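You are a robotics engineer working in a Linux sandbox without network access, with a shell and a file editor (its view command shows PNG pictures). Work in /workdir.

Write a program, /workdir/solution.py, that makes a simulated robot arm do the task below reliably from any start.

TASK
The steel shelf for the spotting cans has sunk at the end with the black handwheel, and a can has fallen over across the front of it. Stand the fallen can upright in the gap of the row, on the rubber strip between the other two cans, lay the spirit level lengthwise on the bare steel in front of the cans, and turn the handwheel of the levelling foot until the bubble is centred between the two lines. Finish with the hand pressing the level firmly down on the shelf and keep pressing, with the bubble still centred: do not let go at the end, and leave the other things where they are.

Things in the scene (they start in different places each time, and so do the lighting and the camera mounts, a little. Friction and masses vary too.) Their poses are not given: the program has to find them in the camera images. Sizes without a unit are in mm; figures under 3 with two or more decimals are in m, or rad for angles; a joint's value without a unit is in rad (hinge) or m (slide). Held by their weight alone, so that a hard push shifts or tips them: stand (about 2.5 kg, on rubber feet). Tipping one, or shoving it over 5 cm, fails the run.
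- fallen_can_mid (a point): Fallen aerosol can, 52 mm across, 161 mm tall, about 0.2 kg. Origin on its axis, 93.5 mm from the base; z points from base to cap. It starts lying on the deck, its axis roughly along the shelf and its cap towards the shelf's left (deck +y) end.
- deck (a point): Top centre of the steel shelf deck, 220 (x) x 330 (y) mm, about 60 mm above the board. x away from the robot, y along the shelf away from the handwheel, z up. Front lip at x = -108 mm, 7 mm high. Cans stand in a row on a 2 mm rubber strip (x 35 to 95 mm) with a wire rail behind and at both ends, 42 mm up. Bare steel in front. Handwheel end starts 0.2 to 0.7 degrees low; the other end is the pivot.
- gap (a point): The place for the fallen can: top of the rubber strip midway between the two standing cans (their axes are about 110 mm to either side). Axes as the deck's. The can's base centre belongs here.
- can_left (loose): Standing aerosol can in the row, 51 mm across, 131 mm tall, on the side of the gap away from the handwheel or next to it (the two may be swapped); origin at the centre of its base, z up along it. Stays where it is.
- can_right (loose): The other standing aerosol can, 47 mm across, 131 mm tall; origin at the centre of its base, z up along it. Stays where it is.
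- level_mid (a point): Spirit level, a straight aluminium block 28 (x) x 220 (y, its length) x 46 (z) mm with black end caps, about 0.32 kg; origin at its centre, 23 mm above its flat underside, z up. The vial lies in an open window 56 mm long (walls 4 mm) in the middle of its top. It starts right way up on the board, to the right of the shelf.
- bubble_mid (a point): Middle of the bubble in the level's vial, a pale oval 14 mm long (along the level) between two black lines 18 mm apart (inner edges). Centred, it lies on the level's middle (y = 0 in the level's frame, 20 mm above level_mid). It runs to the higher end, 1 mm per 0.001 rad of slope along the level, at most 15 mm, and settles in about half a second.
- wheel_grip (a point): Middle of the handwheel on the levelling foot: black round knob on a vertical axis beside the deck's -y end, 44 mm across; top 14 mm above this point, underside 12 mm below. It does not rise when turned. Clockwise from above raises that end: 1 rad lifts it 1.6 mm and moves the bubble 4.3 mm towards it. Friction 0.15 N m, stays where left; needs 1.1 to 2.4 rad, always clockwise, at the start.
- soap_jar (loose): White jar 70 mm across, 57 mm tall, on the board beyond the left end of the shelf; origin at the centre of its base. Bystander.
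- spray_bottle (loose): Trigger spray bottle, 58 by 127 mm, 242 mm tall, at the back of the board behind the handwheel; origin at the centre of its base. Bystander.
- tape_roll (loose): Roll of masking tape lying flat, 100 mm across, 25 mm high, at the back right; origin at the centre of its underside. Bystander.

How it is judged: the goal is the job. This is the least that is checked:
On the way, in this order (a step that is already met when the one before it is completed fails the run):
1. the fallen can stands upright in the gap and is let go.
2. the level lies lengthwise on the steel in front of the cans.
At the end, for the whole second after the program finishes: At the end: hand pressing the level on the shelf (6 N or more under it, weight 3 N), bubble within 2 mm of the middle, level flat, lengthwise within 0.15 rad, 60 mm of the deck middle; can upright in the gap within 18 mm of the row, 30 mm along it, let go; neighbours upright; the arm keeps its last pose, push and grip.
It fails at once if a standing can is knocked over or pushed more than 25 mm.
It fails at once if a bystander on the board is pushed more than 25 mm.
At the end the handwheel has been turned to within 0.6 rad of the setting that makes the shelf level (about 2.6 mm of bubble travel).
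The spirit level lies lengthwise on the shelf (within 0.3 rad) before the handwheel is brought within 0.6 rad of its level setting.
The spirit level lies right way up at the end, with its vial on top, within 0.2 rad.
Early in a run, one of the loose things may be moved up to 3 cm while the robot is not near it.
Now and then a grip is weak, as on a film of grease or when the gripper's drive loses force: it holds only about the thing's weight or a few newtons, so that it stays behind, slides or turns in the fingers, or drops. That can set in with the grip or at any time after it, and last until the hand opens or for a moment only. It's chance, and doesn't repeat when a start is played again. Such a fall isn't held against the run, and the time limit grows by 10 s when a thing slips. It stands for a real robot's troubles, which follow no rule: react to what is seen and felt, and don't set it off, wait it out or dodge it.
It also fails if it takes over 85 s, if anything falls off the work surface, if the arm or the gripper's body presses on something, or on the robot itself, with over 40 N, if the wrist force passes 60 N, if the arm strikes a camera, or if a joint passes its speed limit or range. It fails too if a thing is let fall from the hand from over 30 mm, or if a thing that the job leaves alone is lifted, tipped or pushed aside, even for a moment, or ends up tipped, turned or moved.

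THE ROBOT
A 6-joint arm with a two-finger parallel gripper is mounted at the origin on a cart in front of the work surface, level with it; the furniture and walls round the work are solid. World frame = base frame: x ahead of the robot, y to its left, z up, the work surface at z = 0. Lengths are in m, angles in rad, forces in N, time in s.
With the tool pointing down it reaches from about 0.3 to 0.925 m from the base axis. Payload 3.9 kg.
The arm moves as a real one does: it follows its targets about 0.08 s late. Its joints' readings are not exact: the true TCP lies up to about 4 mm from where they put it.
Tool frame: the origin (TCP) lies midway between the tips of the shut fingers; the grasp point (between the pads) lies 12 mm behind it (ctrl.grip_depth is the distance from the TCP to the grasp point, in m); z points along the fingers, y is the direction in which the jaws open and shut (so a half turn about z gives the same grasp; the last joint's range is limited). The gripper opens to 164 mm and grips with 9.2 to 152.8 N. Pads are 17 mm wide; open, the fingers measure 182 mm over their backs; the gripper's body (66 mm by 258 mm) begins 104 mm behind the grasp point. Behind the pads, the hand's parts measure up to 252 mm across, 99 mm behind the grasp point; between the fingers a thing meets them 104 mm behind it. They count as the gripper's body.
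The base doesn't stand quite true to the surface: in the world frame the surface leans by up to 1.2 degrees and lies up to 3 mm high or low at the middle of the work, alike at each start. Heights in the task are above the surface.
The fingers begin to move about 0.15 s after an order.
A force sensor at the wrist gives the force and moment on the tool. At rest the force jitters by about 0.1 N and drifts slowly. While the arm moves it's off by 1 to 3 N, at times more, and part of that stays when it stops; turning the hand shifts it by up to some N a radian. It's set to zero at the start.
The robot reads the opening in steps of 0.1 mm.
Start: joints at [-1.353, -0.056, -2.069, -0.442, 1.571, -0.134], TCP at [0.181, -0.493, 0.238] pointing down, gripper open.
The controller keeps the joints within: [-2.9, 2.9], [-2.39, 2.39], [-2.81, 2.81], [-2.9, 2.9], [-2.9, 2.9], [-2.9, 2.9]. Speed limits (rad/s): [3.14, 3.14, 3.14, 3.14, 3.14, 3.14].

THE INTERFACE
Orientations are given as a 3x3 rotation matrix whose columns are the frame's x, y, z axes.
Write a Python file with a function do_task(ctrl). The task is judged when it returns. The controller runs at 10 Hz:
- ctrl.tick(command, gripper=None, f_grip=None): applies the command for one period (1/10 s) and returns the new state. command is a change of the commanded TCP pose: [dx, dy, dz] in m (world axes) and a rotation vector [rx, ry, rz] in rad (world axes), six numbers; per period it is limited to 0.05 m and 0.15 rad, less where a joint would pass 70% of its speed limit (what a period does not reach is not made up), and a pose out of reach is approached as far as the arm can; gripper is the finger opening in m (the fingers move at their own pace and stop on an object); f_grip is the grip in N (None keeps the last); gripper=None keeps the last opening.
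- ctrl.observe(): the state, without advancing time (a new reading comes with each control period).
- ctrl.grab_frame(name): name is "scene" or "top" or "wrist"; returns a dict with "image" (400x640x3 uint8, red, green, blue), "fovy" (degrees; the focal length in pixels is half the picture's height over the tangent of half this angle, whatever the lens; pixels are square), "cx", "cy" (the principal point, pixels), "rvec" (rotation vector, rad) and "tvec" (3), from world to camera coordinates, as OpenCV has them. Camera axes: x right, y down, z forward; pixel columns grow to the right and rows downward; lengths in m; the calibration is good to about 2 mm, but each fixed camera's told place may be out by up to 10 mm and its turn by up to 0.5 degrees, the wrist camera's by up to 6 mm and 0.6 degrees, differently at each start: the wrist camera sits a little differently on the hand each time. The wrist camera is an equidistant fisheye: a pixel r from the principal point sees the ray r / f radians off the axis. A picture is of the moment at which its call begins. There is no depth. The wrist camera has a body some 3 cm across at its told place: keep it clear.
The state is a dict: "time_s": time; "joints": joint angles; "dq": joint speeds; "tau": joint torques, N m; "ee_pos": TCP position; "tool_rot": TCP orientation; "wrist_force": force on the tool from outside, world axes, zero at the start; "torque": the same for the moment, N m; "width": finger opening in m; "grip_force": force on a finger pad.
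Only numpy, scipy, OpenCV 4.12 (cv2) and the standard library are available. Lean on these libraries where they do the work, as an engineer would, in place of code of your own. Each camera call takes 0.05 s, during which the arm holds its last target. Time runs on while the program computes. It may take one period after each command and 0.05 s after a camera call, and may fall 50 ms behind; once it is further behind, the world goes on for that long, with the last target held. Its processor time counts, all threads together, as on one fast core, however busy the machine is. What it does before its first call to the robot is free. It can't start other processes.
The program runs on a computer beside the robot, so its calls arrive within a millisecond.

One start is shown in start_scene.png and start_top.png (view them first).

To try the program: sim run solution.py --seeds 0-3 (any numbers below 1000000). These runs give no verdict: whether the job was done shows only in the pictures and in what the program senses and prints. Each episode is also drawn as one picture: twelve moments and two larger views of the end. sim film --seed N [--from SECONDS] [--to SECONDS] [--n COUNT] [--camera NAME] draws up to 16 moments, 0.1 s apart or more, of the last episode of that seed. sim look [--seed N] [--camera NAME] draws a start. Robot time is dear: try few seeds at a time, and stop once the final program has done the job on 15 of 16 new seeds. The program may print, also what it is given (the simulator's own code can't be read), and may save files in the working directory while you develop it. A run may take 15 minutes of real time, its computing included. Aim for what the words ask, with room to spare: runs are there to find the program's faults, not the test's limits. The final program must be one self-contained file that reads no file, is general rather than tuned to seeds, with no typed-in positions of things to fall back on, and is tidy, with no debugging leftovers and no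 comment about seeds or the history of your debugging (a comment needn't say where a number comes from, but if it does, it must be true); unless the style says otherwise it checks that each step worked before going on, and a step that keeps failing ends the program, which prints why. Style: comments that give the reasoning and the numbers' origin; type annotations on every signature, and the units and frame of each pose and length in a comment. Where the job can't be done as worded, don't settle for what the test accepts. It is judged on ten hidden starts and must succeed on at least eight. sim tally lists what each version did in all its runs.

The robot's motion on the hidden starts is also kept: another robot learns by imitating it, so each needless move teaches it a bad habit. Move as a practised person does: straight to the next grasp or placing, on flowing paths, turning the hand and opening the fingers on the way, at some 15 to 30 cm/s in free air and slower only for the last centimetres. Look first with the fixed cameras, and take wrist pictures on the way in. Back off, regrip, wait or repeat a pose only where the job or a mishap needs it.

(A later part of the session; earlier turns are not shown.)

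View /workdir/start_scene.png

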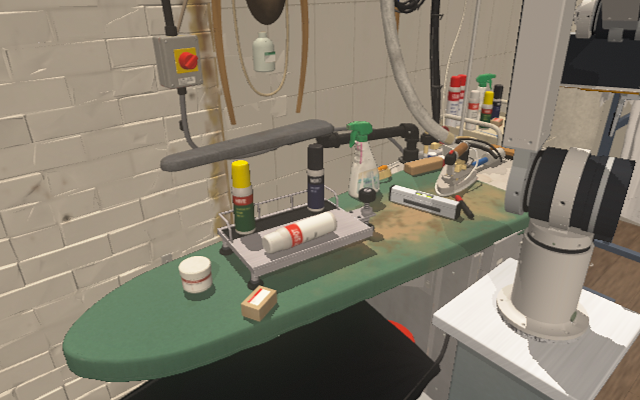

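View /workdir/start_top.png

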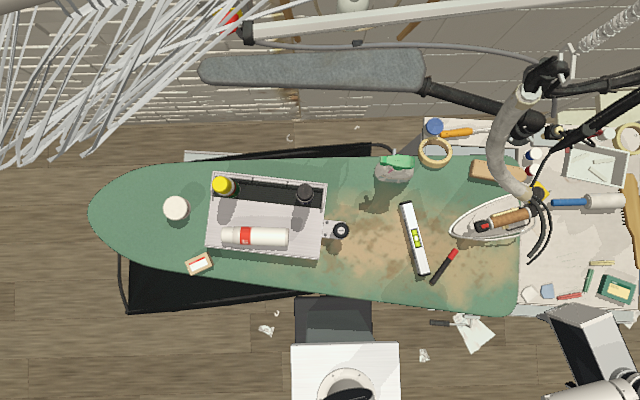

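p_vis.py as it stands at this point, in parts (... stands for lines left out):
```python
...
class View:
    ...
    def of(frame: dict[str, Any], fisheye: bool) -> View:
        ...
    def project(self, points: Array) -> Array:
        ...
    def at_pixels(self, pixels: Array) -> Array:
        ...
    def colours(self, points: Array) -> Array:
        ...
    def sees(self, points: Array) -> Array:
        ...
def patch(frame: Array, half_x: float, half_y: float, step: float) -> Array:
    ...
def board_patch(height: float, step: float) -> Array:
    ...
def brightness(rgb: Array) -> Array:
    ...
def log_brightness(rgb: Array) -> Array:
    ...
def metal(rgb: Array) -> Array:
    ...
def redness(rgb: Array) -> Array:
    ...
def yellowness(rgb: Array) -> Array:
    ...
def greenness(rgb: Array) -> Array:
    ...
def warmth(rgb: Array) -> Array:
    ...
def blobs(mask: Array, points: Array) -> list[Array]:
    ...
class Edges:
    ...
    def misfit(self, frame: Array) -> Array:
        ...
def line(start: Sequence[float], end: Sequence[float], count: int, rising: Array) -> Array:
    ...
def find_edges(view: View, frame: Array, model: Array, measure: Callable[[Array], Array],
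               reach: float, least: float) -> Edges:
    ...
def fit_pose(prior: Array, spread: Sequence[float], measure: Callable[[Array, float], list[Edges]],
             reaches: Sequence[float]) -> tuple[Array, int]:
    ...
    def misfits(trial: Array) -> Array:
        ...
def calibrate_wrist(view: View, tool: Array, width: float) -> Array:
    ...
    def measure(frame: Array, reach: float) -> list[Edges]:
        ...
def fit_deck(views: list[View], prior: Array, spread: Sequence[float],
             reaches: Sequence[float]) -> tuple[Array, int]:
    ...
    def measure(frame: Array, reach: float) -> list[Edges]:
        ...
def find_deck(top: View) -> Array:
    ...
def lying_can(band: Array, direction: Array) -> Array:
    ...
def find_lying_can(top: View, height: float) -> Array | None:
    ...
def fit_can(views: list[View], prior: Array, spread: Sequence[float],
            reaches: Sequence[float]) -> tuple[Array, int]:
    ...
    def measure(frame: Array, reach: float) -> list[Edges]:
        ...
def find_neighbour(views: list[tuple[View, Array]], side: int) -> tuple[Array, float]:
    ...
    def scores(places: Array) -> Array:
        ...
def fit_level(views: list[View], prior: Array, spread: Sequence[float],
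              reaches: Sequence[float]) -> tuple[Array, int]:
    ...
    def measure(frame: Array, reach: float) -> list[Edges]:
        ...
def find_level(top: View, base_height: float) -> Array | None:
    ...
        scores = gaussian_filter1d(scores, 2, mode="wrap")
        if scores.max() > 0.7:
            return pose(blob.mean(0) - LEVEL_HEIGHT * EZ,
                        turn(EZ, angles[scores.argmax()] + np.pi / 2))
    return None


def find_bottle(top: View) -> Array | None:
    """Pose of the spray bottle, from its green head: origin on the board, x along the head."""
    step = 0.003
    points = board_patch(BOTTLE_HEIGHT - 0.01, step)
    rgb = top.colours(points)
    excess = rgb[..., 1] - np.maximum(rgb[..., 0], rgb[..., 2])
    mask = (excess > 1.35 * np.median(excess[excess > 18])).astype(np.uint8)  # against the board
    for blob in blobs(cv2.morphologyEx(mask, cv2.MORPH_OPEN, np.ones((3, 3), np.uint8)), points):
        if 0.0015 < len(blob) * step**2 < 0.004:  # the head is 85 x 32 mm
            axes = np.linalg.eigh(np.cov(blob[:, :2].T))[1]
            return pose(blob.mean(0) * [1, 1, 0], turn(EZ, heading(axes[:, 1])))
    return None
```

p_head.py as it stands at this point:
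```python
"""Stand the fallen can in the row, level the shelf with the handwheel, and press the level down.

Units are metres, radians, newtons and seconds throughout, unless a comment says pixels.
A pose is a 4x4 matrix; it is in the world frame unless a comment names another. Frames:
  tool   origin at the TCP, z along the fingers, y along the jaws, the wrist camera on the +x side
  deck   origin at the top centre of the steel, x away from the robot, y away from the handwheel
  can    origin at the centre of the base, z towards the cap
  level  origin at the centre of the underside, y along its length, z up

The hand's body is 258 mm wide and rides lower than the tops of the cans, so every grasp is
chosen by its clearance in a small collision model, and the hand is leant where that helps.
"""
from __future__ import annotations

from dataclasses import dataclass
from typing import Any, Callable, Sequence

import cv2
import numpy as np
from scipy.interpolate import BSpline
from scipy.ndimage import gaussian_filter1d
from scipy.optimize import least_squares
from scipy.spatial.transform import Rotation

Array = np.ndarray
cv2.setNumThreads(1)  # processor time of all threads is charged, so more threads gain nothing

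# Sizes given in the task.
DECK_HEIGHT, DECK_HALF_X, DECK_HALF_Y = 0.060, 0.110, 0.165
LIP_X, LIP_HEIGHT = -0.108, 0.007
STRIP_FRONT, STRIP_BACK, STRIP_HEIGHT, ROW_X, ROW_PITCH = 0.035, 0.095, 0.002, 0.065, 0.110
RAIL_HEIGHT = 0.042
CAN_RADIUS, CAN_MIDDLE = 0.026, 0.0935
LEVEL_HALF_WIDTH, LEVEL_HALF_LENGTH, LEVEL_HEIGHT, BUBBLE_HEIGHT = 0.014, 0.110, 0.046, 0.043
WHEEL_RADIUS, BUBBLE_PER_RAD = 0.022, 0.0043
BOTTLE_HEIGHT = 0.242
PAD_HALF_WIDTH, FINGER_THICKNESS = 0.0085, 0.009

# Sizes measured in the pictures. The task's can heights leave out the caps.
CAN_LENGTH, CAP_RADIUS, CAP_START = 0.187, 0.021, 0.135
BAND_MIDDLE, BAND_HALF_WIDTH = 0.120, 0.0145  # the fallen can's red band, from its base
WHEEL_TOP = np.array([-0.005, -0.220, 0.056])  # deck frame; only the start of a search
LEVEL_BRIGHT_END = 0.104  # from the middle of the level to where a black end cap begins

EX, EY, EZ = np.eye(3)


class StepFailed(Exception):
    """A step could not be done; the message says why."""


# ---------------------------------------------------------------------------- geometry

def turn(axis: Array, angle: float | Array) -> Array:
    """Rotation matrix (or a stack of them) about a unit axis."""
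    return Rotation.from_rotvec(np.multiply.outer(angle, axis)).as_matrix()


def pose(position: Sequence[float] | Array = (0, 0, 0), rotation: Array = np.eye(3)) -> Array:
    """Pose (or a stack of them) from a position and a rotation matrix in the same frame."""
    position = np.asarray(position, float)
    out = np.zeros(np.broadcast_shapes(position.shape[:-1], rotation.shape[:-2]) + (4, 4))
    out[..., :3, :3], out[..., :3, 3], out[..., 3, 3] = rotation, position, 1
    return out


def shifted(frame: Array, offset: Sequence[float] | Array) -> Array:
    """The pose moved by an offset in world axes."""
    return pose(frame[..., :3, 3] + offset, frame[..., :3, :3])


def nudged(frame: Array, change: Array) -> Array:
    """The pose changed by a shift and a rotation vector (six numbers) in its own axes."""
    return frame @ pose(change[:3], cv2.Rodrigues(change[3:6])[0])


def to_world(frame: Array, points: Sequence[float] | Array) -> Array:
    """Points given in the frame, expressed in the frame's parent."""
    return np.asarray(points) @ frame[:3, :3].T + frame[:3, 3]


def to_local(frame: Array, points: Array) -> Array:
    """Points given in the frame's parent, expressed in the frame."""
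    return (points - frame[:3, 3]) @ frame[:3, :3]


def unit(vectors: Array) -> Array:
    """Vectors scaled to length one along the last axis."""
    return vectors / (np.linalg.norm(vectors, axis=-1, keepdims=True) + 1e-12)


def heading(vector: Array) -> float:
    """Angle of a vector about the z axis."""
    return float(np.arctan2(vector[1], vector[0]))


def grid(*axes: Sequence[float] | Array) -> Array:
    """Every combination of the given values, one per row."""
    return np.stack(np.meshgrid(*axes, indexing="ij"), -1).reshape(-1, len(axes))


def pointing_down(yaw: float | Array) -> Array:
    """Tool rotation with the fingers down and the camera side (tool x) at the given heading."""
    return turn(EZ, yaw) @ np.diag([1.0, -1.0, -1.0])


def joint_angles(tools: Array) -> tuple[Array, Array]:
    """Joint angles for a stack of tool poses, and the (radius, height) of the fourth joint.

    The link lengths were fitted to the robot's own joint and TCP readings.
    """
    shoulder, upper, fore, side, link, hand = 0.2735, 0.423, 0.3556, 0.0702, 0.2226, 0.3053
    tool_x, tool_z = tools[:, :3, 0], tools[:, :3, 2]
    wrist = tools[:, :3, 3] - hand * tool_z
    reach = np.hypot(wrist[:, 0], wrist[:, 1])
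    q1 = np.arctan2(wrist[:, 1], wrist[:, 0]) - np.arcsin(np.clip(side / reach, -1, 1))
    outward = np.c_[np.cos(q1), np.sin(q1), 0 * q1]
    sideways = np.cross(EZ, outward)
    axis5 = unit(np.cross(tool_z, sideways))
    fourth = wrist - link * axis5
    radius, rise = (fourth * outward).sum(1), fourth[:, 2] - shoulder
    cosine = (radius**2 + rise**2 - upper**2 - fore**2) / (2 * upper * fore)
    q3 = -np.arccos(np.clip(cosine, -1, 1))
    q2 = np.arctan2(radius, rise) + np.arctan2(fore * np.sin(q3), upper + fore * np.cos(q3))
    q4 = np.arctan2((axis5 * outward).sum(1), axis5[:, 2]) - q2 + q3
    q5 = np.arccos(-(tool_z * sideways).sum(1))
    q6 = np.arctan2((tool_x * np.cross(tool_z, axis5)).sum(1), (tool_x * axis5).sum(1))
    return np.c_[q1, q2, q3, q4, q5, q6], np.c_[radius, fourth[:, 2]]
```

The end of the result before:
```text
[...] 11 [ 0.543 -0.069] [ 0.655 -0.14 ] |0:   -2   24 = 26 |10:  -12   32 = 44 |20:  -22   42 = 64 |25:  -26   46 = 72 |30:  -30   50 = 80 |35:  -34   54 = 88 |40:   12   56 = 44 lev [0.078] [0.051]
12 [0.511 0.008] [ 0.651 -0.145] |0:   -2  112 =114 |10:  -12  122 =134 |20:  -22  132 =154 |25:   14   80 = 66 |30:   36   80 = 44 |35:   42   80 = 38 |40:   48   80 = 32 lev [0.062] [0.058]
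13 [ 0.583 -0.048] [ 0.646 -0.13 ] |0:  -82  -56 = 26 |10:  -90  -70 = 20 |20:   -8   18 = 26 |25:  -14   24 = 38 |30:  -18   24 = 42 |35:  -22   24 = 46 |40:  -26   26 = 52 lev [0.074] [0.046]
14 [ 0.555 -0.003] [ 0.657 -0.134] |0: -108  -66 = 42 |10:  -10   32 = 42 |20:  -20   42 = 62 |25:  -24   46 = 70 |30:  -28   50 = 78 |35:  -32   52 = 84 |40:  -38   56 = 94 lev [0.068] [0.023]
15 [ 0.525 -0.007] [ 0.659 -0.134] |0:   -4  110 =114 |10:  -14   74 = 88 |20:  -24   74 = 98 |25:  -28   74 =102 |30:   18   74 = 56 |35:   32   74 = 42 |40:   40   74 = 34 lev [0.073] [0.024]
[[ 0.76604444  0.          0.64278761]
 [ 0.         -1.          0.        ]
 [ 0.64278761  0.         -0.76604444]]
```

```bash
cd /workdir; python3 - <<'E'
s=open('p_vis.py').read()
s=s.replace('def find_bottle(','''def fit_wheel(views: list[View], prior: Array, spread: Sequence[float],
              reaches: Sequence[float]) -> tuple[Array, int]:
    """Fit the pose of the handwheel's top to the bright disc in the middle of the black knob."""
    radial = turn(EZ, np.linspace(0, 2 * np.pi, 20, endpoint=False)) @ EX
    rim = np.c_[WHEEL_DISC_RADIUS * radial, np.cross(EZ, radial), -radial]

    def measure(frame: Array, reach: float) -> list[Edges]:
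        return [find_edges(view, frame, rim, brightness, reach, 12) for view in views]

    return fit_pose(prior, spread, measure, reaches)


def find_wheel(view: View, guess: Array) -> Array | None:
    """Pose of the handwheel's top within 20 mm of the guess: a bright disc in a black ring."""
    places = patch(guess, 0.02, 0.02, 0.001).reshape(-1, 1, 3)
    radial = turn(EZ, np.linspace(0, 2 * np.pi, 12, endpoint=False)) @ EX
    disc, ring = (log_brightness(view.colours(places + r * radial)) for r in (0.006, 0.015))
    scores = disc.mean(1) - 0.5 * (ring.mean(1) + ring.max(1))
    return pose(places[scores.argmax(), 0], guess[:3, :3]) if scores.max() > 0.25 else None


def read_bubble(view: View, level: Array) -> float | None:
    """The bubble's place along the level's y axis, from midway between the two black lines."""
    return None


def find_bottle(''')
open('p_vis.py','w').write(s)
s=open('p_head.py').read()
s=s.replace("WHEEL_TOP = np.array([-0.005, -0.220, 0.056])","WHEEL_DISC_RADIUS = 0.0105\nWHEEL_TOP = np.array([0.0, -0.215, 0.056])")
open('p_head.py','w').write(s)
E
cat >> p_col.py <<'E'
@dataclass
class Obstacles:
    """What a move has to keep clear of: spheres (world centre, radius), the deck and the board."""

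    deck: Array
    spheres: Array

    def height_over(self, points: Array) -> Array:
        """Distance of world points from the board and from the shelf, a block up to its lip."""
        local = to_local(self.deck, points)
        beyond = np.maximum(abs(local[..., :2]) - [DECK_HALF_X, DECK_HALF_Y], 0)
        above = local[..., 2] - LIP_HEIGHT
        shelf = np.hypot(np.linalg.norm(beyond, axis=-1), np.maximum(above, 0))
        return np.minimum(np.where(shelf > 0, shelf, above), local[..., 2] + DECK_HEIGHT)

    def clearance(self, tools: Array, width: float) -> Array:
        """For each tool pose, the least margin of the hand, its camera and the arm."""
        # Keeping the body's corners and the camera above the deck also clears the jar.
        low = np.vstack([grid([-0.033, 0.033], [-0.129, 0.129], [-0.112], [1]),
                         [0.1, 0, -0.233, 1]])
        heights = (tools @ low.T)[:, 2].min(1) - self.deck[2, 3]
        return np.minimum.reduce([hand_clearance(tools, width, self.spheres), heights,
                                  2 * arm_comfort(tools)])

    def clearance_under_way(self, tools: Array, width: float, load: Array) -> Array:
        """The same, with the fingertips and a load (spheres in the tool frame) as well."""
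        parts = np.vstack([load, grid([0], [-width / 2, width / 2], [-0.005], [0.01])])
        centres = parts[:, :3] @ tools[:, :3, :3].transpose(0, 2, 1) + tools[:, None, :3, 3]
        apart = cdist(centres.reshape(-1, 3), self.spheres[:, :3]) - self.spheres[:, 3]
        gaps = np.minimum(apart.min(1).reshape(len(tools), -1), self.height_over(centres))
        return np.minimum((gaps - parts[:, 3]).min(1), self.clearance(tools, width))


def level_spheres(level: Array) -> Array:
    """The level at the given pose as rows of (world centre, radius)."""
    centres = grid([0], np.linspace(-0.098, 0.098, 8), [0.012, LEVEL_HEIGHT - 0.012])
    return np.c_[to_world(level, centres), np.full(len(centres), 0.018)]


# ---------------------------------------------------------------------------- paths

NO_LOAD = np.empty((0, 4))
TOP_SPEED, TOP_TURN, TOP_JOINT_SPEED = 0.28, 1.3, 1.7  # the controller caps joints at 2.2 rad/s
RAMP_TIME = 0.5  # from rest to top speed
PERIOD = 0.1


def plan_path(start: Array, goal: Array, leave: Array, entries: Sequence[Array],
              obstacles: Obstacles, width: float, load: Array = NO_LOAD) -> Array:
    """Densely spaced tool poses along one smooth curve from start to goal.

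    The curve sets off straight along `leave` and comes in straight from one of `entries` (world
    offsets from start and goal); the hand turns only in between. Its middle bulges up and
    towards the robot no more than is needed for 15 mm of clearance.
    """
    spin = Rotation.from_matrix(goal[:3, :3] @ start[:3, :3].T).as_rotvec()
    first, last = start[:3, 3], goal[:3, 3]
    spline = BSpline(np.r_[0, 0, 0, 0.12, 0.3, 0.7, 0.88, 1, 1, 1], np.eye(7), 2)

    def curve(weights: Array, entry: Array, bulge: Array) -> Array:
        middle = (first + leave + last + entry) / 2 - bulge[0] * EX + bulge[1] * EZ
        controls = np.array([first, first + leave / 2, first + leave, middle,
                             last + entry, last + entry / 2, last])
        turned = weights @ [0, 0, 0, bulge[2], 1, 1, 1]
        return pose(weights @ controls,
                    Rotation.from_rotvec(np.outer(turned, spin)).as_matrix() @ start[:3, :3])

    bulges = grid([0, 0.04, 0.09], [0, 0.04, 0.08, 0.14], [0.5, 0.25, 0.75])
    bulges = bulges[np.argsort(bulges[:, 0] + bulges[:, 1] + 0.2 * abs(bulges[:, 2] - 0.5))]
    probes = spline(np.linspace(0.13, 0.87, 24))
    ends = obstacles.clearance(np.array([start, goal]), width).min()
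    wanted, best, margin = np.clip(ends - 0.002, 0.006, 0.015), None, 0.0
    for bulge, entry in itertools.product(bulges, entries):
        gap = obstacles.clearance_under_way(curve(probes, entry, bulge), width, load).min()
        if gap > margin:
            best, margin = (entry, bulge), gap
        if gap >= wanted:
            break
    if best is None:
        raise StepFailed("no clear path for the hand")
    return curve(spline(np.linspace(0, 1, 150)), *best)


def timed(path: Array, start_speed: float = 0.0, pace: float = 1.0) -> Array:
    """One tool pose per control period along a dense path, speeding up and slowing smoothly."""
    rotations = Rotation.from_matrix(path[:, :3, :3])
    moves = np.diff(path[:, :3, 3], axis=0)
    lengths = np.linalg.norm(moves, axis=1)
    bends = np.linalg.norm(np.gradient(unit(moves), axis=0), axis=1)
    least = np.maximum.reduce([  # time that each stretch needs at full speed
        lengths / TOP_SPEED, (rotations[1:] * rotations[:-1].inv()).magnitude() / TOP_TURN,
        abs(np.diff(joint_angles(path)[0], axis=0)).max(1) / TOP_JOINT_SPEED,
        np.sqrt(lengths * bends / 1.2)]) / pace + 1e-6  # at most 1.2 m/s^2 round a bend
    done = np.cumsum(least) - least / 2
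    share = np.minimum.reduce([np.ones(len(done)),
                               np.sqrt((start_speed / TOP_SPEED)**2 + 2 * done / RAMP_TIME),
                               np.sqrt(2 * (least.sum() - done) / (1.4 * RAMP_TIME))])
    times = np.r_[0, np.cumsum(least / share)]
    ticks = np.linspace(0, times[-1], int(np.ceil(times[-1] / PERIOD)) + 1)[1:]
    positions = np.transpose([np.interp(ticks, times, path[:, k, 3]) for k in range(3)])
    return pose(positions, Slerp(times, rotations)(ticks).as_matrix())


def straight(start: Array, offset: Array) -> Array:
    """Densely spaced tool poses along a straight line (world offset)."""
    return shifted(start, np.outer(np.linspace(0, 1, 30), offset))


E
sed -i 's/^from scipy.spatial.transform import Rotation/from scipy.spatial.distance import cdist\nfrom scipy.spatial.transform import Rotation, Slerp/; s/^from dataclasses import dataclass/import itertools\nfrom dataclasses import dataclass, replace/' p_head.py
cat > p_arm.py <<'E'
# ---------------------------------------------------------------------------- the arm

class Slipped(StepFailed):
    """The thing in the hand has gone or is no longer held as it was."""


class Arm:
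    """The controller, with the commanded tool pose kept track of."""

    def __init__(self, ctrl: Any) -> None:
        self.ctrl = ctrl
        self.state = ctrl.observe()
        self.target = self.tool  # commanded pose
        self.velocity = np.zeros(3)  # commanded, world axes
        self.held_width: float | None = None  # opening on the thing being carried
        self.opening: float = self.state["width"]  # commanded
        self.grip = 40.0
        self.wrist = View.of(ctrl.grab_frame("wrist"), fisheye=True)
        self.mount = calibrate_wrist(self.wrist, self.tool, self.opening)
        self.told_mount = np.linalg.inv(self.tool) @ self.wrist.camera

    @property
    def tool(self) -> Array:
        """The measured tool pose."""
        return pose(self.state["ee_pos"], self.state["tool_rot"])

    @property
    def force(self) -> Array:
        """The force on the tool, world axes."""
        return np.array(self.state["wrist_force"])

    def step(self, target: Array) -> None:
        """Command a tool pose for one period; raises Slipped if a carried thing is lost."""
        shift = target[:3, 3] - self.target[:3, 3]
        spin = Rotation.from_matrix(target[:3, :3] @ self.target[:3, :3].T).as_rotvec()
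        self.state = self.ctrl.tick(np.r_[shift, spin], gripper=self.opening, f_grip=self.grip)
        self.target, self.velocity = target, shift / PERIOD
        if self.held_width is not None and self.state["width"] < self.held_width - 0.012:
            self.held_width = None
            raise Slipped("it slipped out of the fingers")

    def wait(self, seconds: float) -> None:
        """Hold the commanded pose."""
        for _ in range(round(seconds / PERIOD)):
            self.step(self.target)

    def look(self, name: str) -> View:
        """Take a picture; a wrist picture gets the calibrated camera pose."""
        view = View.of(self.ctrl.grab_frame(name), fisheye=name == "wrist")
        if view.fisheye:
            view.tool = view.camera @ np.linalg.inv(self.told_mount)
            view.camera, view.width = view.tool @ self.mount, self.state["width"]
        return view

    def view_from(self, tool: Array) -> View:
        """The wrist camera as it would stand at a tool pose, to ask what it would see."""
        return replace(self.wrist, camera=tool @ self.mount, tool=tool, width=self.opening)

    def last_sight(self, poses: Array, points: Array, spare: int) -> int:
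        """Index of the last pose, `spare` or more from the end, with the best view of points."""
        seen = [self.view_from(tool).sees(points).mean() for tool in poses[:-spare]] or [0]
        return int(np.flatnonzero(np.array(seen) >= 0.9 * max(seen))[-1])

    def follow(self, poses: Array, looks: dict[int, Callable[[], Array | None]] | None = None,
               limit: float = 15.0) -> bool:
        """Run through one tool pose per period; a force change over `limit` stops the move.

        `looks` are called after the poses of their indices, and may return a better last pose.
        A small change is blended in; a large one makes this return False, for a new plan.
        """
        poses, rest = poses.copy(), self.force
        for index in range(len(poses)):
            self.step(poses[index])
            if np.linalg.norm(self.force - rest) > limit:
                self.step(poses[max(index - 2, 0)])
                raise StepFailed("the hand met something on its way")
            goal = looks[index]() if looks and index in looks else None
            if goal is None:
                continue
            shift = goal[:3, 3] - poses[-1, :3, 3]
            spin = Rotation.from_matrix(goal[:3, :3] @ poses[-1, :3, :3].T).as_rotvec()
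            left = len(poses) - index - 1
            if np.linalg.norm(shift) > 0.004 * left or np.linalg.norm(spin) > 0.025 * left:
                return False
            ramp = np.minimum(np.arange(1, left + 1) / np.clip(left - 4, 2, 8), 1)
            ramp = (ramp**2 * (3 - 2 * ramp))[:, None]
            poses[index + 1:] = pose(
                poses[index + 1:, :3, 3] + ramp * shift,
                Rotation.from_rotvec(ramp * spin).as_matrix() @ poses[index + 1:, :3, :3])
        return True

    def route(self, goal: Array, leave: Array | None, entries: Sequence[Array],
              obstacles: Obstacles, load: Array = NO_LOAD) -> Array:
        """Timed poses to the goal; with no `leave`, the arm carries on the way it is going."""
        width = self.held_width or self.opening
        leave = 0.15 * self.velocity if leave is None else leave
        path = plan_path(self.target, goal, leave, entries, obstacles, width, load)
        return timed(path, float(np.linalg.norm(self.velocity)))

    def give_way(self, rest: Array) -> Array:
        """World shift for one period that eases a force on the tool, beyond 3 N from `rest`."""
        load = self.force - rest
        excess = max(np.linalg.norm(load) - 3, 0)
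        return unit(load) * min(excess * 0.00004, 0.0015)

    def close_on(self, width: float, grip: float) -> None:
        """Shut the fingers on a thing of the given width, letting it centre the hand."""
        rest = self.force
        self.opening, self.grip = 0.0, grip
        for tick in range(15):
            before = self.state["width"]
            self.step(shifted(self.target, self.give_way(rest)))
            if tick >= 2 and before - self.state["width"] < 0.0005:
                break
        if abs(self.state["width"] - width) > 0.008:
            raise StepFailed(f"the fingers shut to {1000 * self.state['width']:.0f} mm, "
                             f"not {1000 * width:.0f} mm")

    def open_to(self, width: float) -> None:
        """Let go, and wait until the fingers are nearly at the given opening."""
        self.held_width, self.opening = None, width
        for _ in range(15):
            self.step(self.target)
            if self.state["width"] > width - 0.008:
                return

    def touch_down(self, expected: float, furthest: float) -> Array:
        """Go down until 2.5 N pushes back, slowest where that is expected (distances down).

        Returns the force reading from before the touch.
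        """
        readings, gone = [self.force], 0.0
        while gone < furthest:
            step = 0.0025 if gone < expected - 0.005 else 0.001
            self.step(shifted(self.target, -step * EZ))
            gone += step
            rest = np.median(readings[:6], axis=0)
            if self.force[2] - rest[2] > 2.5:
                self.step(shifted(self.target, 0.7 * step * EZ))  # what the arm has yet to follow
                return rest
            readings.append(self.force)
        raise StepFailed("nothing was felt where the shelf should be")


E
cat > p_job.py <<'E'
# ---------------------------------------------------------------------------- choosing grasps

CAN_OPENING, LEVEL_OPENING, WHEEL_OPENING = 0.068, 0.058, 0.064
LEVEL_X = -0.048  # deck frame: on the bare steel, and within 60 mm of the deck's middle
LEVEL_GRIP_HEIGHT = 0.024  # TCP above the level's underside


def can_grasps(options: Array) -> Array:
    """Tool poses in the can's frame, for rows of (distance from base, lean, roll, depth).

    With no lean or roll the fingers point along the can's -x axis, the camera on the cap's
    side. Lean tips the hand towards the cap; roll swings it round the can's axis. Depth is how
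    far the lowest corner of a pad reaches past that axis.
    """
    along, lean, roll, depth = options.T
    rotations = turn(EZ, roll) @ turn(EY, -lean) @ np.c_[EZ, EY, -EX]
    beyond = (depth - PAD_HALF_WIDTH * np.sin(lean)) / np.cos(lean)
    return pose(np.outer(along, EZ) + beyond[:, None] * rotations[:, :, 2], rotations)


def stand_options(gap: Array, holds: Array, obstacles: Obstacles) -> tuple[Array, Array]:
    """For each hold (tool pose in the can's frame), the best tool pose at the gap and its merit.

    The can may stand at any yaw; with the hand on the robot's side it needs the least turning.
    """
    yaws = np.radians(np.arange(-60, 91, 10))
    facing = np.arctan2(-holds[:, 0, 1], holds[:, 1, 1])  # undoes the roll
    cans = gap @ pose(rotation=turn(EZ, (yaws[:, None] + np.pi - facing).ravel()))
    tools = cans.reshape(len(yaws), -1, 4, 4) @ holds
    gaps = obstacles.clearance(tools.reshape(-1, 4, 4), CAN_OPENING + 0.008).reshape(len(yaws), -1)
    merits = np.minimum(gaps, 0.022) - 0.001 * abs(yaws[:, None] - 0.4)
    best = merits.argmax(0), np.arange(len(holds))
    return tools[best], merits[best]


def choose_can_grasp(can: Array, gap: Array, obstacles: Obstacles,
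                     keep: Array | None = None) -> Array:
    """The row for can_grasps with the most room both where the can is and at the gap.

    Standing a can up turns the hand by a right angle, and the arm cannot hold the hand level, so
    it must start leant towards the cap. Its body then has to pass either short of the left can
    (a grasp near the base) or beyond it (near the cap); rolling it away from the row adds room.
    The earlier choice `keep` stays unless another is clearly better.
    """
    lying = abs(can[2, 2]) < 0.5
    holds = grid([0.045, 0.06, 0.075, 0.09, 0.105, 0.12, 0.132], np.radians(np.arange(25, 66, 5)),
                 [0], [0.009])
    rolls = np.radians([-20, -10, 0, 5, 10, 14, 17, 20] if lying else np.arange(0, 360, 20))
    options = np.array([[a, lean, -roll, depth] for a, lean, _, _ in holds for roll in rolls
                        for depth in (0.009, 0.013)])
    at_gap = np.repeat(stand_options(gap, can_grasps(holds), obstacles)[1], 2 * len(rolls))
    tools = can @ can_grasps(options)
    # The fingers' lowest corners, open and shut, must stay above the steel and its lip.
    half = np.array([CAN_RADIUS, CAN_OPENING / 2, CAN_OPENING / 2 + FINGER_THICKNESS])
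    corners = grid([-PAD_HALF_WIDTH, PAD_HALF_WIDTH], np.r_[-half, half], [0], [1])
    x, _, z, _ = np.moveaxis(np.linalg.inv(obstacles.deck) @ tools @ corners.T, 1, 0)
    floor = to_local(obstacles.deck, to_world(can, CAN_MIDDLE * EZ))[2] - CAN_RADIUS if lying else 0
    floors = np.where((x < LIP_X + 0.005) & (floor > -0.02), LIP_HEIGHT, floor)
    room = np.minimum.reduce([obstacles.clearance(tools, CAN_OPENING), 5 * (z - floors).min(1),
                              at_gap])
    merits = room + 0.2 * options[:, 3] - 0.01 * abs(options[:, 0] - CAN_MIDDLE)
    if keep is not None:
        merits -= 0.003 * np.minimum(abs(options - keep) @ [40, 4, 3, 50], 1.5)
    if room[merits.argmax()] < 0.003:
        raise StepFailed("the hand has no room to grasp the can")
    return options[merits.argmax()]


def choose_stroke(wheel: Array, obstacles: Obstacles, angle: float) -> tuple[Array, float]:
    """Tool pose to grip the wheel in, and how far to turn it, for a wanted turn (anticlockwise +).

    The hand's body would sweep through the right can and the spray bottle. Leaning it away from
    them widens the free arc; the turn is shared evenly between as few strokes as fit in that.
    """
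    step = np.radians(2)
    yaws, best = np.arange(-1.0, 2.3, step), None
    for lean in np.radians([0, 10, 20, 25, 30, 35, 40]):
        rotations = wheel[:3, :3] @ pointing_down(yaws) @ turn(EY, lean)
        tools = pose(to_world(wheel, -0.011 * EZ) + 0.006 * rotations[:, :, 2], rotations)
        free = obstacles.clearance(tools, WHEEL_OPENING) > 0.011
        for begin, end in np.flatnonzero(np.diff(np.r_[0, free, 0])).reshape(-1, 2):
            arc = (end - begin - 1) * step
            if arc < 0.2:
                continue
            strokes = np.ceil(abs(angle) / arc)
            spare = arc - abs(angle) / strokes
            cost = strokes + 0.5 * lean - min(spare, 0.2) + 0.1 * abs(yaws[(begin + end) // 2] - 0.5)
            if best is None or cost < best[0]:
                first = (begin + end - 1 - angle / strokes / step) / 2
                best = cost, tools[round(first)], angle / strokes
    if best is None:
        raise StepFailed("the hand has no room to turn the handwheel")
    return best[1], best[2]


# ---------------------------------------------------------------------------- the job

class Job:
    """What is known of the scene, and the steps of the task."""

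    def __init__(self, ctrl: Any) -> None:
        self.arm = Arm(ctrl)
        top = self.arm.look("top")
        # The top camera's poses are up to 15 mm out. Once the wrist camera has found the deck,
        # from_top carries them over by the difference between the two decks.
        self.top_deck = find_deck(top)
        self.deck = self.top_deck
        self.neighbours = [np.array([ROW_X, side * ROW_PITCH, 0]) for side in (1, -1)]  # deck frame
        self.can = find_lying_can(top, DECK_HEIGHT + CAN_RADIUS)
        self.top_level: Array | None = None
        self.top_bottle: Array | None = None
        self.note_bystanders(top)
        if self.can is None or self.top_level is None or self.top_bottle is None:
            raise StepFailed("the top camera does not show the fallen can, level and spray bottle")
        self.level: Array | None = None
        self.wheel: Array | None = None
        self.bubble: float | None = None  # along the deck's y axis
        self.leave: Array | None = None  # world offset that frees the hand from what it last held

    def from_top(self, frame: Array) -> Array:
        """World pose of something as the top camera has it."""
        return self.deck @ np.linalg.inv(self.top_deck) @ frame

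    def note_bystanders(self, top: View) -> None:
        """Update the level and the bottle, which may have been moved, if the picture shows them."""
        level, bottle = find_level(top, 0.0), find_bottle(top)
        self.top_level = self.top_level if level is None else level
        self.top_bottle = self.top_bottle if bottle is None else bottle

    @property
    def gap(self) -> Array:
        """Pose of the place for the can's base."""
        middle = np.clip((self.neighbours[0][1] + self.neighbours[1][1]) / 2, -0.008, 0.008)
        return self.deck @ pose([ROW_X, middle, STRIP_HEIGHT])

    def obstacles(self, *more: Array) -> Obstacles:
        """The standing cans, end rails, wheel and bottle, and any more spheres."""
        fixed = np.vstack([
            grid(np.linspace(STRIP_FRONT, DECK_HALF_X, 5), [-0.16, 0.16], [RAIL_HEIGHT], [0.005]),
            np.r_[WHEEL_TOP - 0.015 * EZ, WHEEL_RADIUS + 0.003]])
        return Obstacles(self.deck, np.vstack(
            [can_spheres(self.deck @ pose(base)) for base in self.neighbours]
            + [np.c_[to_world(self.deck, fixed[:, :3]), fixed[:, 3]],
               bottle_spheres(self.from_top(self.top_bottle)), *more]))

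    def route(self, goal: Array, entries: Sequence[Array], obstacles: Obstacles,
              load: Array = NO_LOAD) -> Array:
        """Timed poses to the goal that first free the hand from where it is."""
        leave, self.leave = self.leave, None
        return self.arm.route(goal, leave, entries, obstacles, load)

    # ---- the can

    def survey(self, views: list[View]) -> None:
        """Locate the deck, the standing cans and the fallen can in wrist pictures."""
        deck, matches = fit_deck(views, self.deck, [0.01, 0.01, 0.004, 0.012, 0.012, 0.02],
                                 (16, 4, 2))
        print('deck', matches, deck[:3,3], deck[:3,2], heading(deck[:,0]), self.deck[:3,3])
        if matches < 25:
            raise StepFailed("the wrist camera does not find the deck's edges")
        self.can, self.deck = deck @ np.linalg.inv(self.deck) @ self.can, deck
        for index, side in enumerate((1, -1)):
            base, score = find_neighbour([(view, deck) for view in views], side)
            print('nb', base, score)
            if score > 0.3:
                self.neighbours[index] = base
        can, matches = fit_can(views, self.can, [0.001, 0.015, 0.015, 0.08, 0, 0], (22, 5, 3))
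        print('can', matches, to_local(deck, can[:3,3]), to_local(deck, self.can[:3,3]), heading(can[:,2])-heading(self.can[:,2]))
        if matches >= 20:
            self.can = can

    def grasp_can(self) -> None:
        """Go to the can, correcting the grasp from two wrist pictures on the way, and grip it."""
        arm, views = self.arm, []
        choice = choose_can_grasp(self.can, self.gap, self.obstacles())

        def grasp() -> Array:
            return self.can @ can_grasps(choice[None])[0]

        def correct() -> Array:
            nonlocal choice
            views.append(arm.look("wrist"))
            self.survey(views)
            choice = choose_can_grasp(self.can, self.gap, self.obstacles(), choice)
            print('choice', choice, self.obstacles().clearance(grasp()[None], CAN_OPENING))
            return grasp()

        def route() -> Array:
            back = -grasp()[:3, 2]
            across = unit(back - (back @ self.can[:3, 2]) * self.can[:3, 2])
            entries = [0.075 * unit(across + back), 0.07 * across, 0.075 * unit(across - 0.4 * EX)]
            return self.route(grasp(), entries, self.obstacles(can_spheres(self.can)))

        print('choice', choice)
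        arm.opening = CAN_OPENING
        poses = route()
        sights = np.vstack([to_world(self.deck, grid([-0.1, STRIP_FRONT], [-0.16, 0.16], [0])),
                            to_world(self.can, np.outer([0.1, 0.12, 0.14], EZ))])
        last = arm.last_sight(poses, sights, 9)
        print('looks', last, len(poses))
        if not arm.follow(poses, {max(last - 4, 0): lambda: views.append(arm.look("wrist")),
                                  last: correct}):
            print('replan')
            arm.follow(route())
        arm.close_on(2 * CAN_RADIUS, 70)
        arm.held_width = arm.state["width"]
        self.note_bystanders(arm.look("top"))

    def stand_can(self) -> None:
        """Swing the held can upright, into the gap from the front, and set it down."""
        arm = self.arm
        hold = np.linalg.inv(self.can) @ arm.tool
        hold[:3, 3] -= (hold[:3, 3] @ hold[:3, 1]) * hold[:3, 1]  # the fingers have centred it
        load = can_spheres(np.linalg.inv(hold))
        goal = stand_options(self.gap, hold[None], self.obstacles())[0][0]
        self.leave = 0.05 * unit(EZ - 0.3 * EX)
        entries = [self.deck[:3, :3] @ [x, 0, z] for x, z in ((-0.045, 0.025), (-0.07, 0.03))]
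        poses = self.route(shifted(goal, 0.008 * EZ), entries, self.obstacles(), load)
        arm.follow(poses)
        arm.touch_down(0.008, 0.02)
        print('can down', to_local(self.deck, (arm.tool @ np.linalg.inv(hold))[:3,3]))
        self.can = arm.tool @ np.linalg.inv(hold)
        arm.open_to(CAN_OPENING + 0.008)
        self.leave = 0.075 * unit(-arm.target[:3, 2] * [1, 1, 0.5])

    # ---- the level

    def grasp_level(self) -> None:
        """Go to the level, correcting the grasp from a wrist picture, and grip its middle."""
        arm = self.arm
        self.note_bystanders(arm.look("top"))
        self.level = self.from_top(self.top_level)

        def grasp() -> Array:
            yaw = np.pi / 2 if self.level[0, 1] > 0 else -np.pi / 2  # camera away from the robot
            return self.level @ pose(LEVEL_GRIP_HEIGHT * EZ, pointing_down(yaw))

        def correct() -> Array:
            view = arm.look("wrist")
            level, matches = fit_level([view], self.level, [0.01, 0.01, 0.003, 0, 0, 0.05], (12, 4, 2))
            print('level', matches, level[:3,3], self.level[:3,3])
            if matches >= 16:
                self.level = level
            return grasp()

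        def route() -> Array:
            return self.route(grasp(), [0.07 * EZ], self.obstacles(can_spheres(self.can)))

        poses = route()
        sights = to_world(self.level, grid([0], np.linspace(-0.11, 0.11, 9), [LEVEL_HEIGHT]))
        last = arm.last_sight(poses, sights, 7)
        print('looks', last, len(poses))
        if not arm.follow(poses, {8: lambda: setattr(arm, 'opening', LEVEL_OPENING), last: correct}):
            arm.follow(route())
        arm.close_on(2 * LEVEL_HALF_WIDTH, 60)
        arm.held_width = arm.state["width"]

    def lay_level(self) -> None:
        """Carry the level to the deck and set it down on its front edge, rolled back a little.

        Held flat, the hand's body would strike the can in the gap. The roll is well short of the
        0.55 rad at which the level would topple, so it settles flat as the fingers open.
        """
        arm, obstacles = self.arm, self.obstacles(can_spheres(self.can))
        hold = pose(LEVEL_GRIP_HEIGHT * EZ, pointing_down(np.pi / 2))
        rolls = np.radians(np.arange(0, 23, 1))
        goals = (self.deck @ pose([LEVEL_X - LEVEL_HALF_WIDTH, 0, 0], turn(EY, -rolls))
                 @ pose(LEVEL_HALF_WIDTH * EX) @ hold)
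        gaps = obstacles.clearance(goals, LEVEL_OPENING)
        goal = goals[np.argmax(np.minimum(gaps, 0.011))]
        print('roll', np.argmax(np.minimum(gaps, 0.011)), gaps.max())
        self.leave = 0.05 * EZ
        poses = self.route(shifted(goal, 0.008 * EZ), [0.04 * unit(EZ - 0.3 * EX)], obstacles,
                           level_spheres(np.linalg.inv(hold)))
        arm.follow(poses)
        arm.touch_down(0.008, 0.02)
        print('level down', to_local(self.deck, arm.tool[:3,3])-to_local(self.deck, goal[:3,3]))
        arm.open_to(WHEEL_OPENING)
        self.level = self.deck @ pose(LEVEL_X * EX)
        self.leave = 0.055 * unit(EZ - 0.15 * EX)

    # ---- the wheel

    def turn_wheel(self, angle: float) -> None:
        arm, obstacles = self.arm, self.obstacles(can_spheres(self.can))
        self.wheel = self.deck @ pose(WHEEL_TOP)
        obstacles = self.obstacles(can_spheres(self.can), level_spheres(self.level))
        first = True
        while abs(angle) > 0.01:
            start, stroke = choose_stroke(self.wheel, obstacles, angle)
            print('stroke', stroke, heading(start[:,0]), start[2,2])
            if first:
                def correct():
                    view = arm.look("wrist")
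                    w = find_wheel(view, self.wheel)
                    w, m = fit_wheel([view], w, [0.003, 0.003, 0.001, 0, 0, 0], (3, 2))
                    print('wheel', m, to_local(self.deck, w[:3,3]))
                    old, self.wheel = self.wheel, w
                    return shifted(start, w[:3,3]-old[:3,3])
                poses = self.route(start, [0.045 * EZ], obstacles)
                last = arm.last_sight(poses, patch(self.wheel, .02,.02,.01).reshape(-1,3), 5)
                print('looks', last, len(poses))
                arm.follow(poses, {last: correct, 5: lambda: arm.look('wrist') and None, 8: lambda: arm.look('wrist') and None})
                first = False
            else:
                self.swing(heading(start[:,1]) - heading(arm.target[:,1]), False)
            arm.look('wrist')
            arm.close_on(2 * WHEEL_RADIUS, 40)
            self.swing(stroke, True)
            arm.open_to(WHEEL_OPENING)
            angle -= stroke
        self.leave = 0.05 * EZ

    def swing(self, angle, gripping):
        arm = self.arm
        angle = (angle + np.pi) % (2*np.pi) - np.pi
        centre = to_world(arm.target, [0, 0, -0.006])
        rest, relative = arm.force, shifted(arm.target, -centre)
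        ticks = int(np.ceil(abs(angle) / 0.09)) + 2
        for share in np.arange(1, ticks + 1) / ticks:
            if gripping:
                centre = centre + arm.give_way(rest)
            arm.step(pose(centre, turn(self.wheel[:3, 2], angle * share**2 * (3 - 2 * share))) @ relative)

    def press(self):
        arm = self.arm
        goal = self.level @ pose(LEVEL_HEIGHT * EZ, pointing_down(0.0))
        arm.opening = 0.07
        poses = self.route(shifted(goal, 0.007 * EZ), [0.04 * EZ], self.obstacles(can_spheres(self.can), level_spheres(self.level)))
        arm.follow(poses, {len(poses)-6: lambda: arm.look('wrist') and None})
        rest = arm.touch_down(0.007, 0.02)
        for _ in range(20):
            arm.step(shifted(arm.target, -EZ * np.clip((12 - (arm.force - rest)[2]) * 0.00002, -0.0003, 0.0003)))
        arm.look('wrist')


def do_task(ctrl: Any) -> None:
    job = Job(ctrl)
    job.grasp_can()
    job.stand_can()
    job.grasp_level()
    job.lay_level()
    job.turn_wheel(-1.7)
    job.press()
E
cat > harness.py <<'E'

import pickle, traceback, os
np.set_printoptions(precision=4,suppress=True,linewidth=200)
_do=do_task
class Rec:
    def __init__(s,c): s.c=c;s.log=[];s.fr=[];s.grip_depth=c.grip_depth
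    def observe(s): return s.c.observe()
    def tick(s,cmd,gripper=None,f_grip=None):
        gripper,f_grip=HOOK(s,gripper,f_grip)
        st=s.c.tick(cmd,gripper=gripper,f_grip=f_grip);s.log.append(dict(st,cmd=np.array(cmd),g=gripper));return st
    def grab_frame(s,n):
        st=s.c.observe();f=s.c.grab_frame(n);s.fr.append((n,st,f));return f
HOOK=lambda s,g,f:(g,f)
_J=Job.__init__
def _init(self,ctrl):
    ctrl.job=self;_J(self,ctrl)
Job.__init__=_init
def do_task(ctrl):
    r=Rec(ctrl)
    try:_do(r)
    except Exception: print(traceback.format_exc()[-900:])
    key=int(abs([f for n,_,f in r.fr if n=='top'][0]['tvec'][0])*1e6);print('key',key)
    j=r.job
    pickle.dump(dict(log=r.log,fr=r.fr,job={k:v for k,v in vars(j).items() if isinstance(v,(np.ndarray,list,float))},mount=j.arm.mount,told=j.arm.told_mount),open(f'/workdir/data/run{key}.pkl','wb'))
E
cat > b.sh <<'E'
cat p_head.py p_vis.py p_col.py p_arm.py p_job.py > solution.py; cat solution.py harness.py $1 > dev.py
E
sh b.sh; sim run dev.py --seeds 0
```

```text
seed 0: ran (16.85 s)
  peaks (forces smoothed over 0.04 s; joint_speed as a share of its limit): {'wrist_N': 6.51, 'joint_speed': 0.54}
  printed:
    choice [ 0.06    0.6109 -0.2967  0.009 ]
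    looks 24 34
    deck 49 [0.552  0.146  0.0614] [-0.0138 -0.0115  0.9998] -0.1448660292038708 [0.5566 0.1481 0.06  ]
    nb [0.029 0.062 0.   ] 0.0
    nb [ 0.057 -0.096  0.   ] 0.7549346288045248
    can 67 [-0.0565 -0.1145  0.0248] [-0.0567 -0.1146  0.026 ] 0.012684132883179489
    choice [ 0.06    0.6109 -0.2967  0.009 ] [0.0229]
    can down [ 0.0652  0.0068 -0.0029]
    looks 16 26
    level 24 [ 0.5143 -0.227  -0.0036] [ 0.5138 -0.2235 -0.0034]
    roll 18 0.023274467542767525
    level down [ 0.0007  0.     -0.0046]
    Traceback (most recent call last):
      File "/workdir/dev.py", line 1228, in do_task
        try:_do(r)
            ~~~^^^
      File "/workdir/dev.py", line 1207, in do_task
        job.turn_wheel(-1.7)
        ~~~~~~~~~~~~~~^^^^^^
      File "/workdir/dev.py", line 1154, in turn_wheel
        start, stroke = choose_stroke(self.wheel, obstacles, angle)
                        ~~~~~~~~~~~~~^^^^^^^^^^^^^^^^^^^^^^^^^^^^^^
      File "/workdir/dev.py", line 956, in choose_stroke
        raise StepFailed("the hand has no room to turn the handwheel")
    program.StepFailed: the hand has no room to turn the handwheel
    
    key 116861
seed 0 drawn, picture: /workdir/pics/film_18_0.png
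1 run
```

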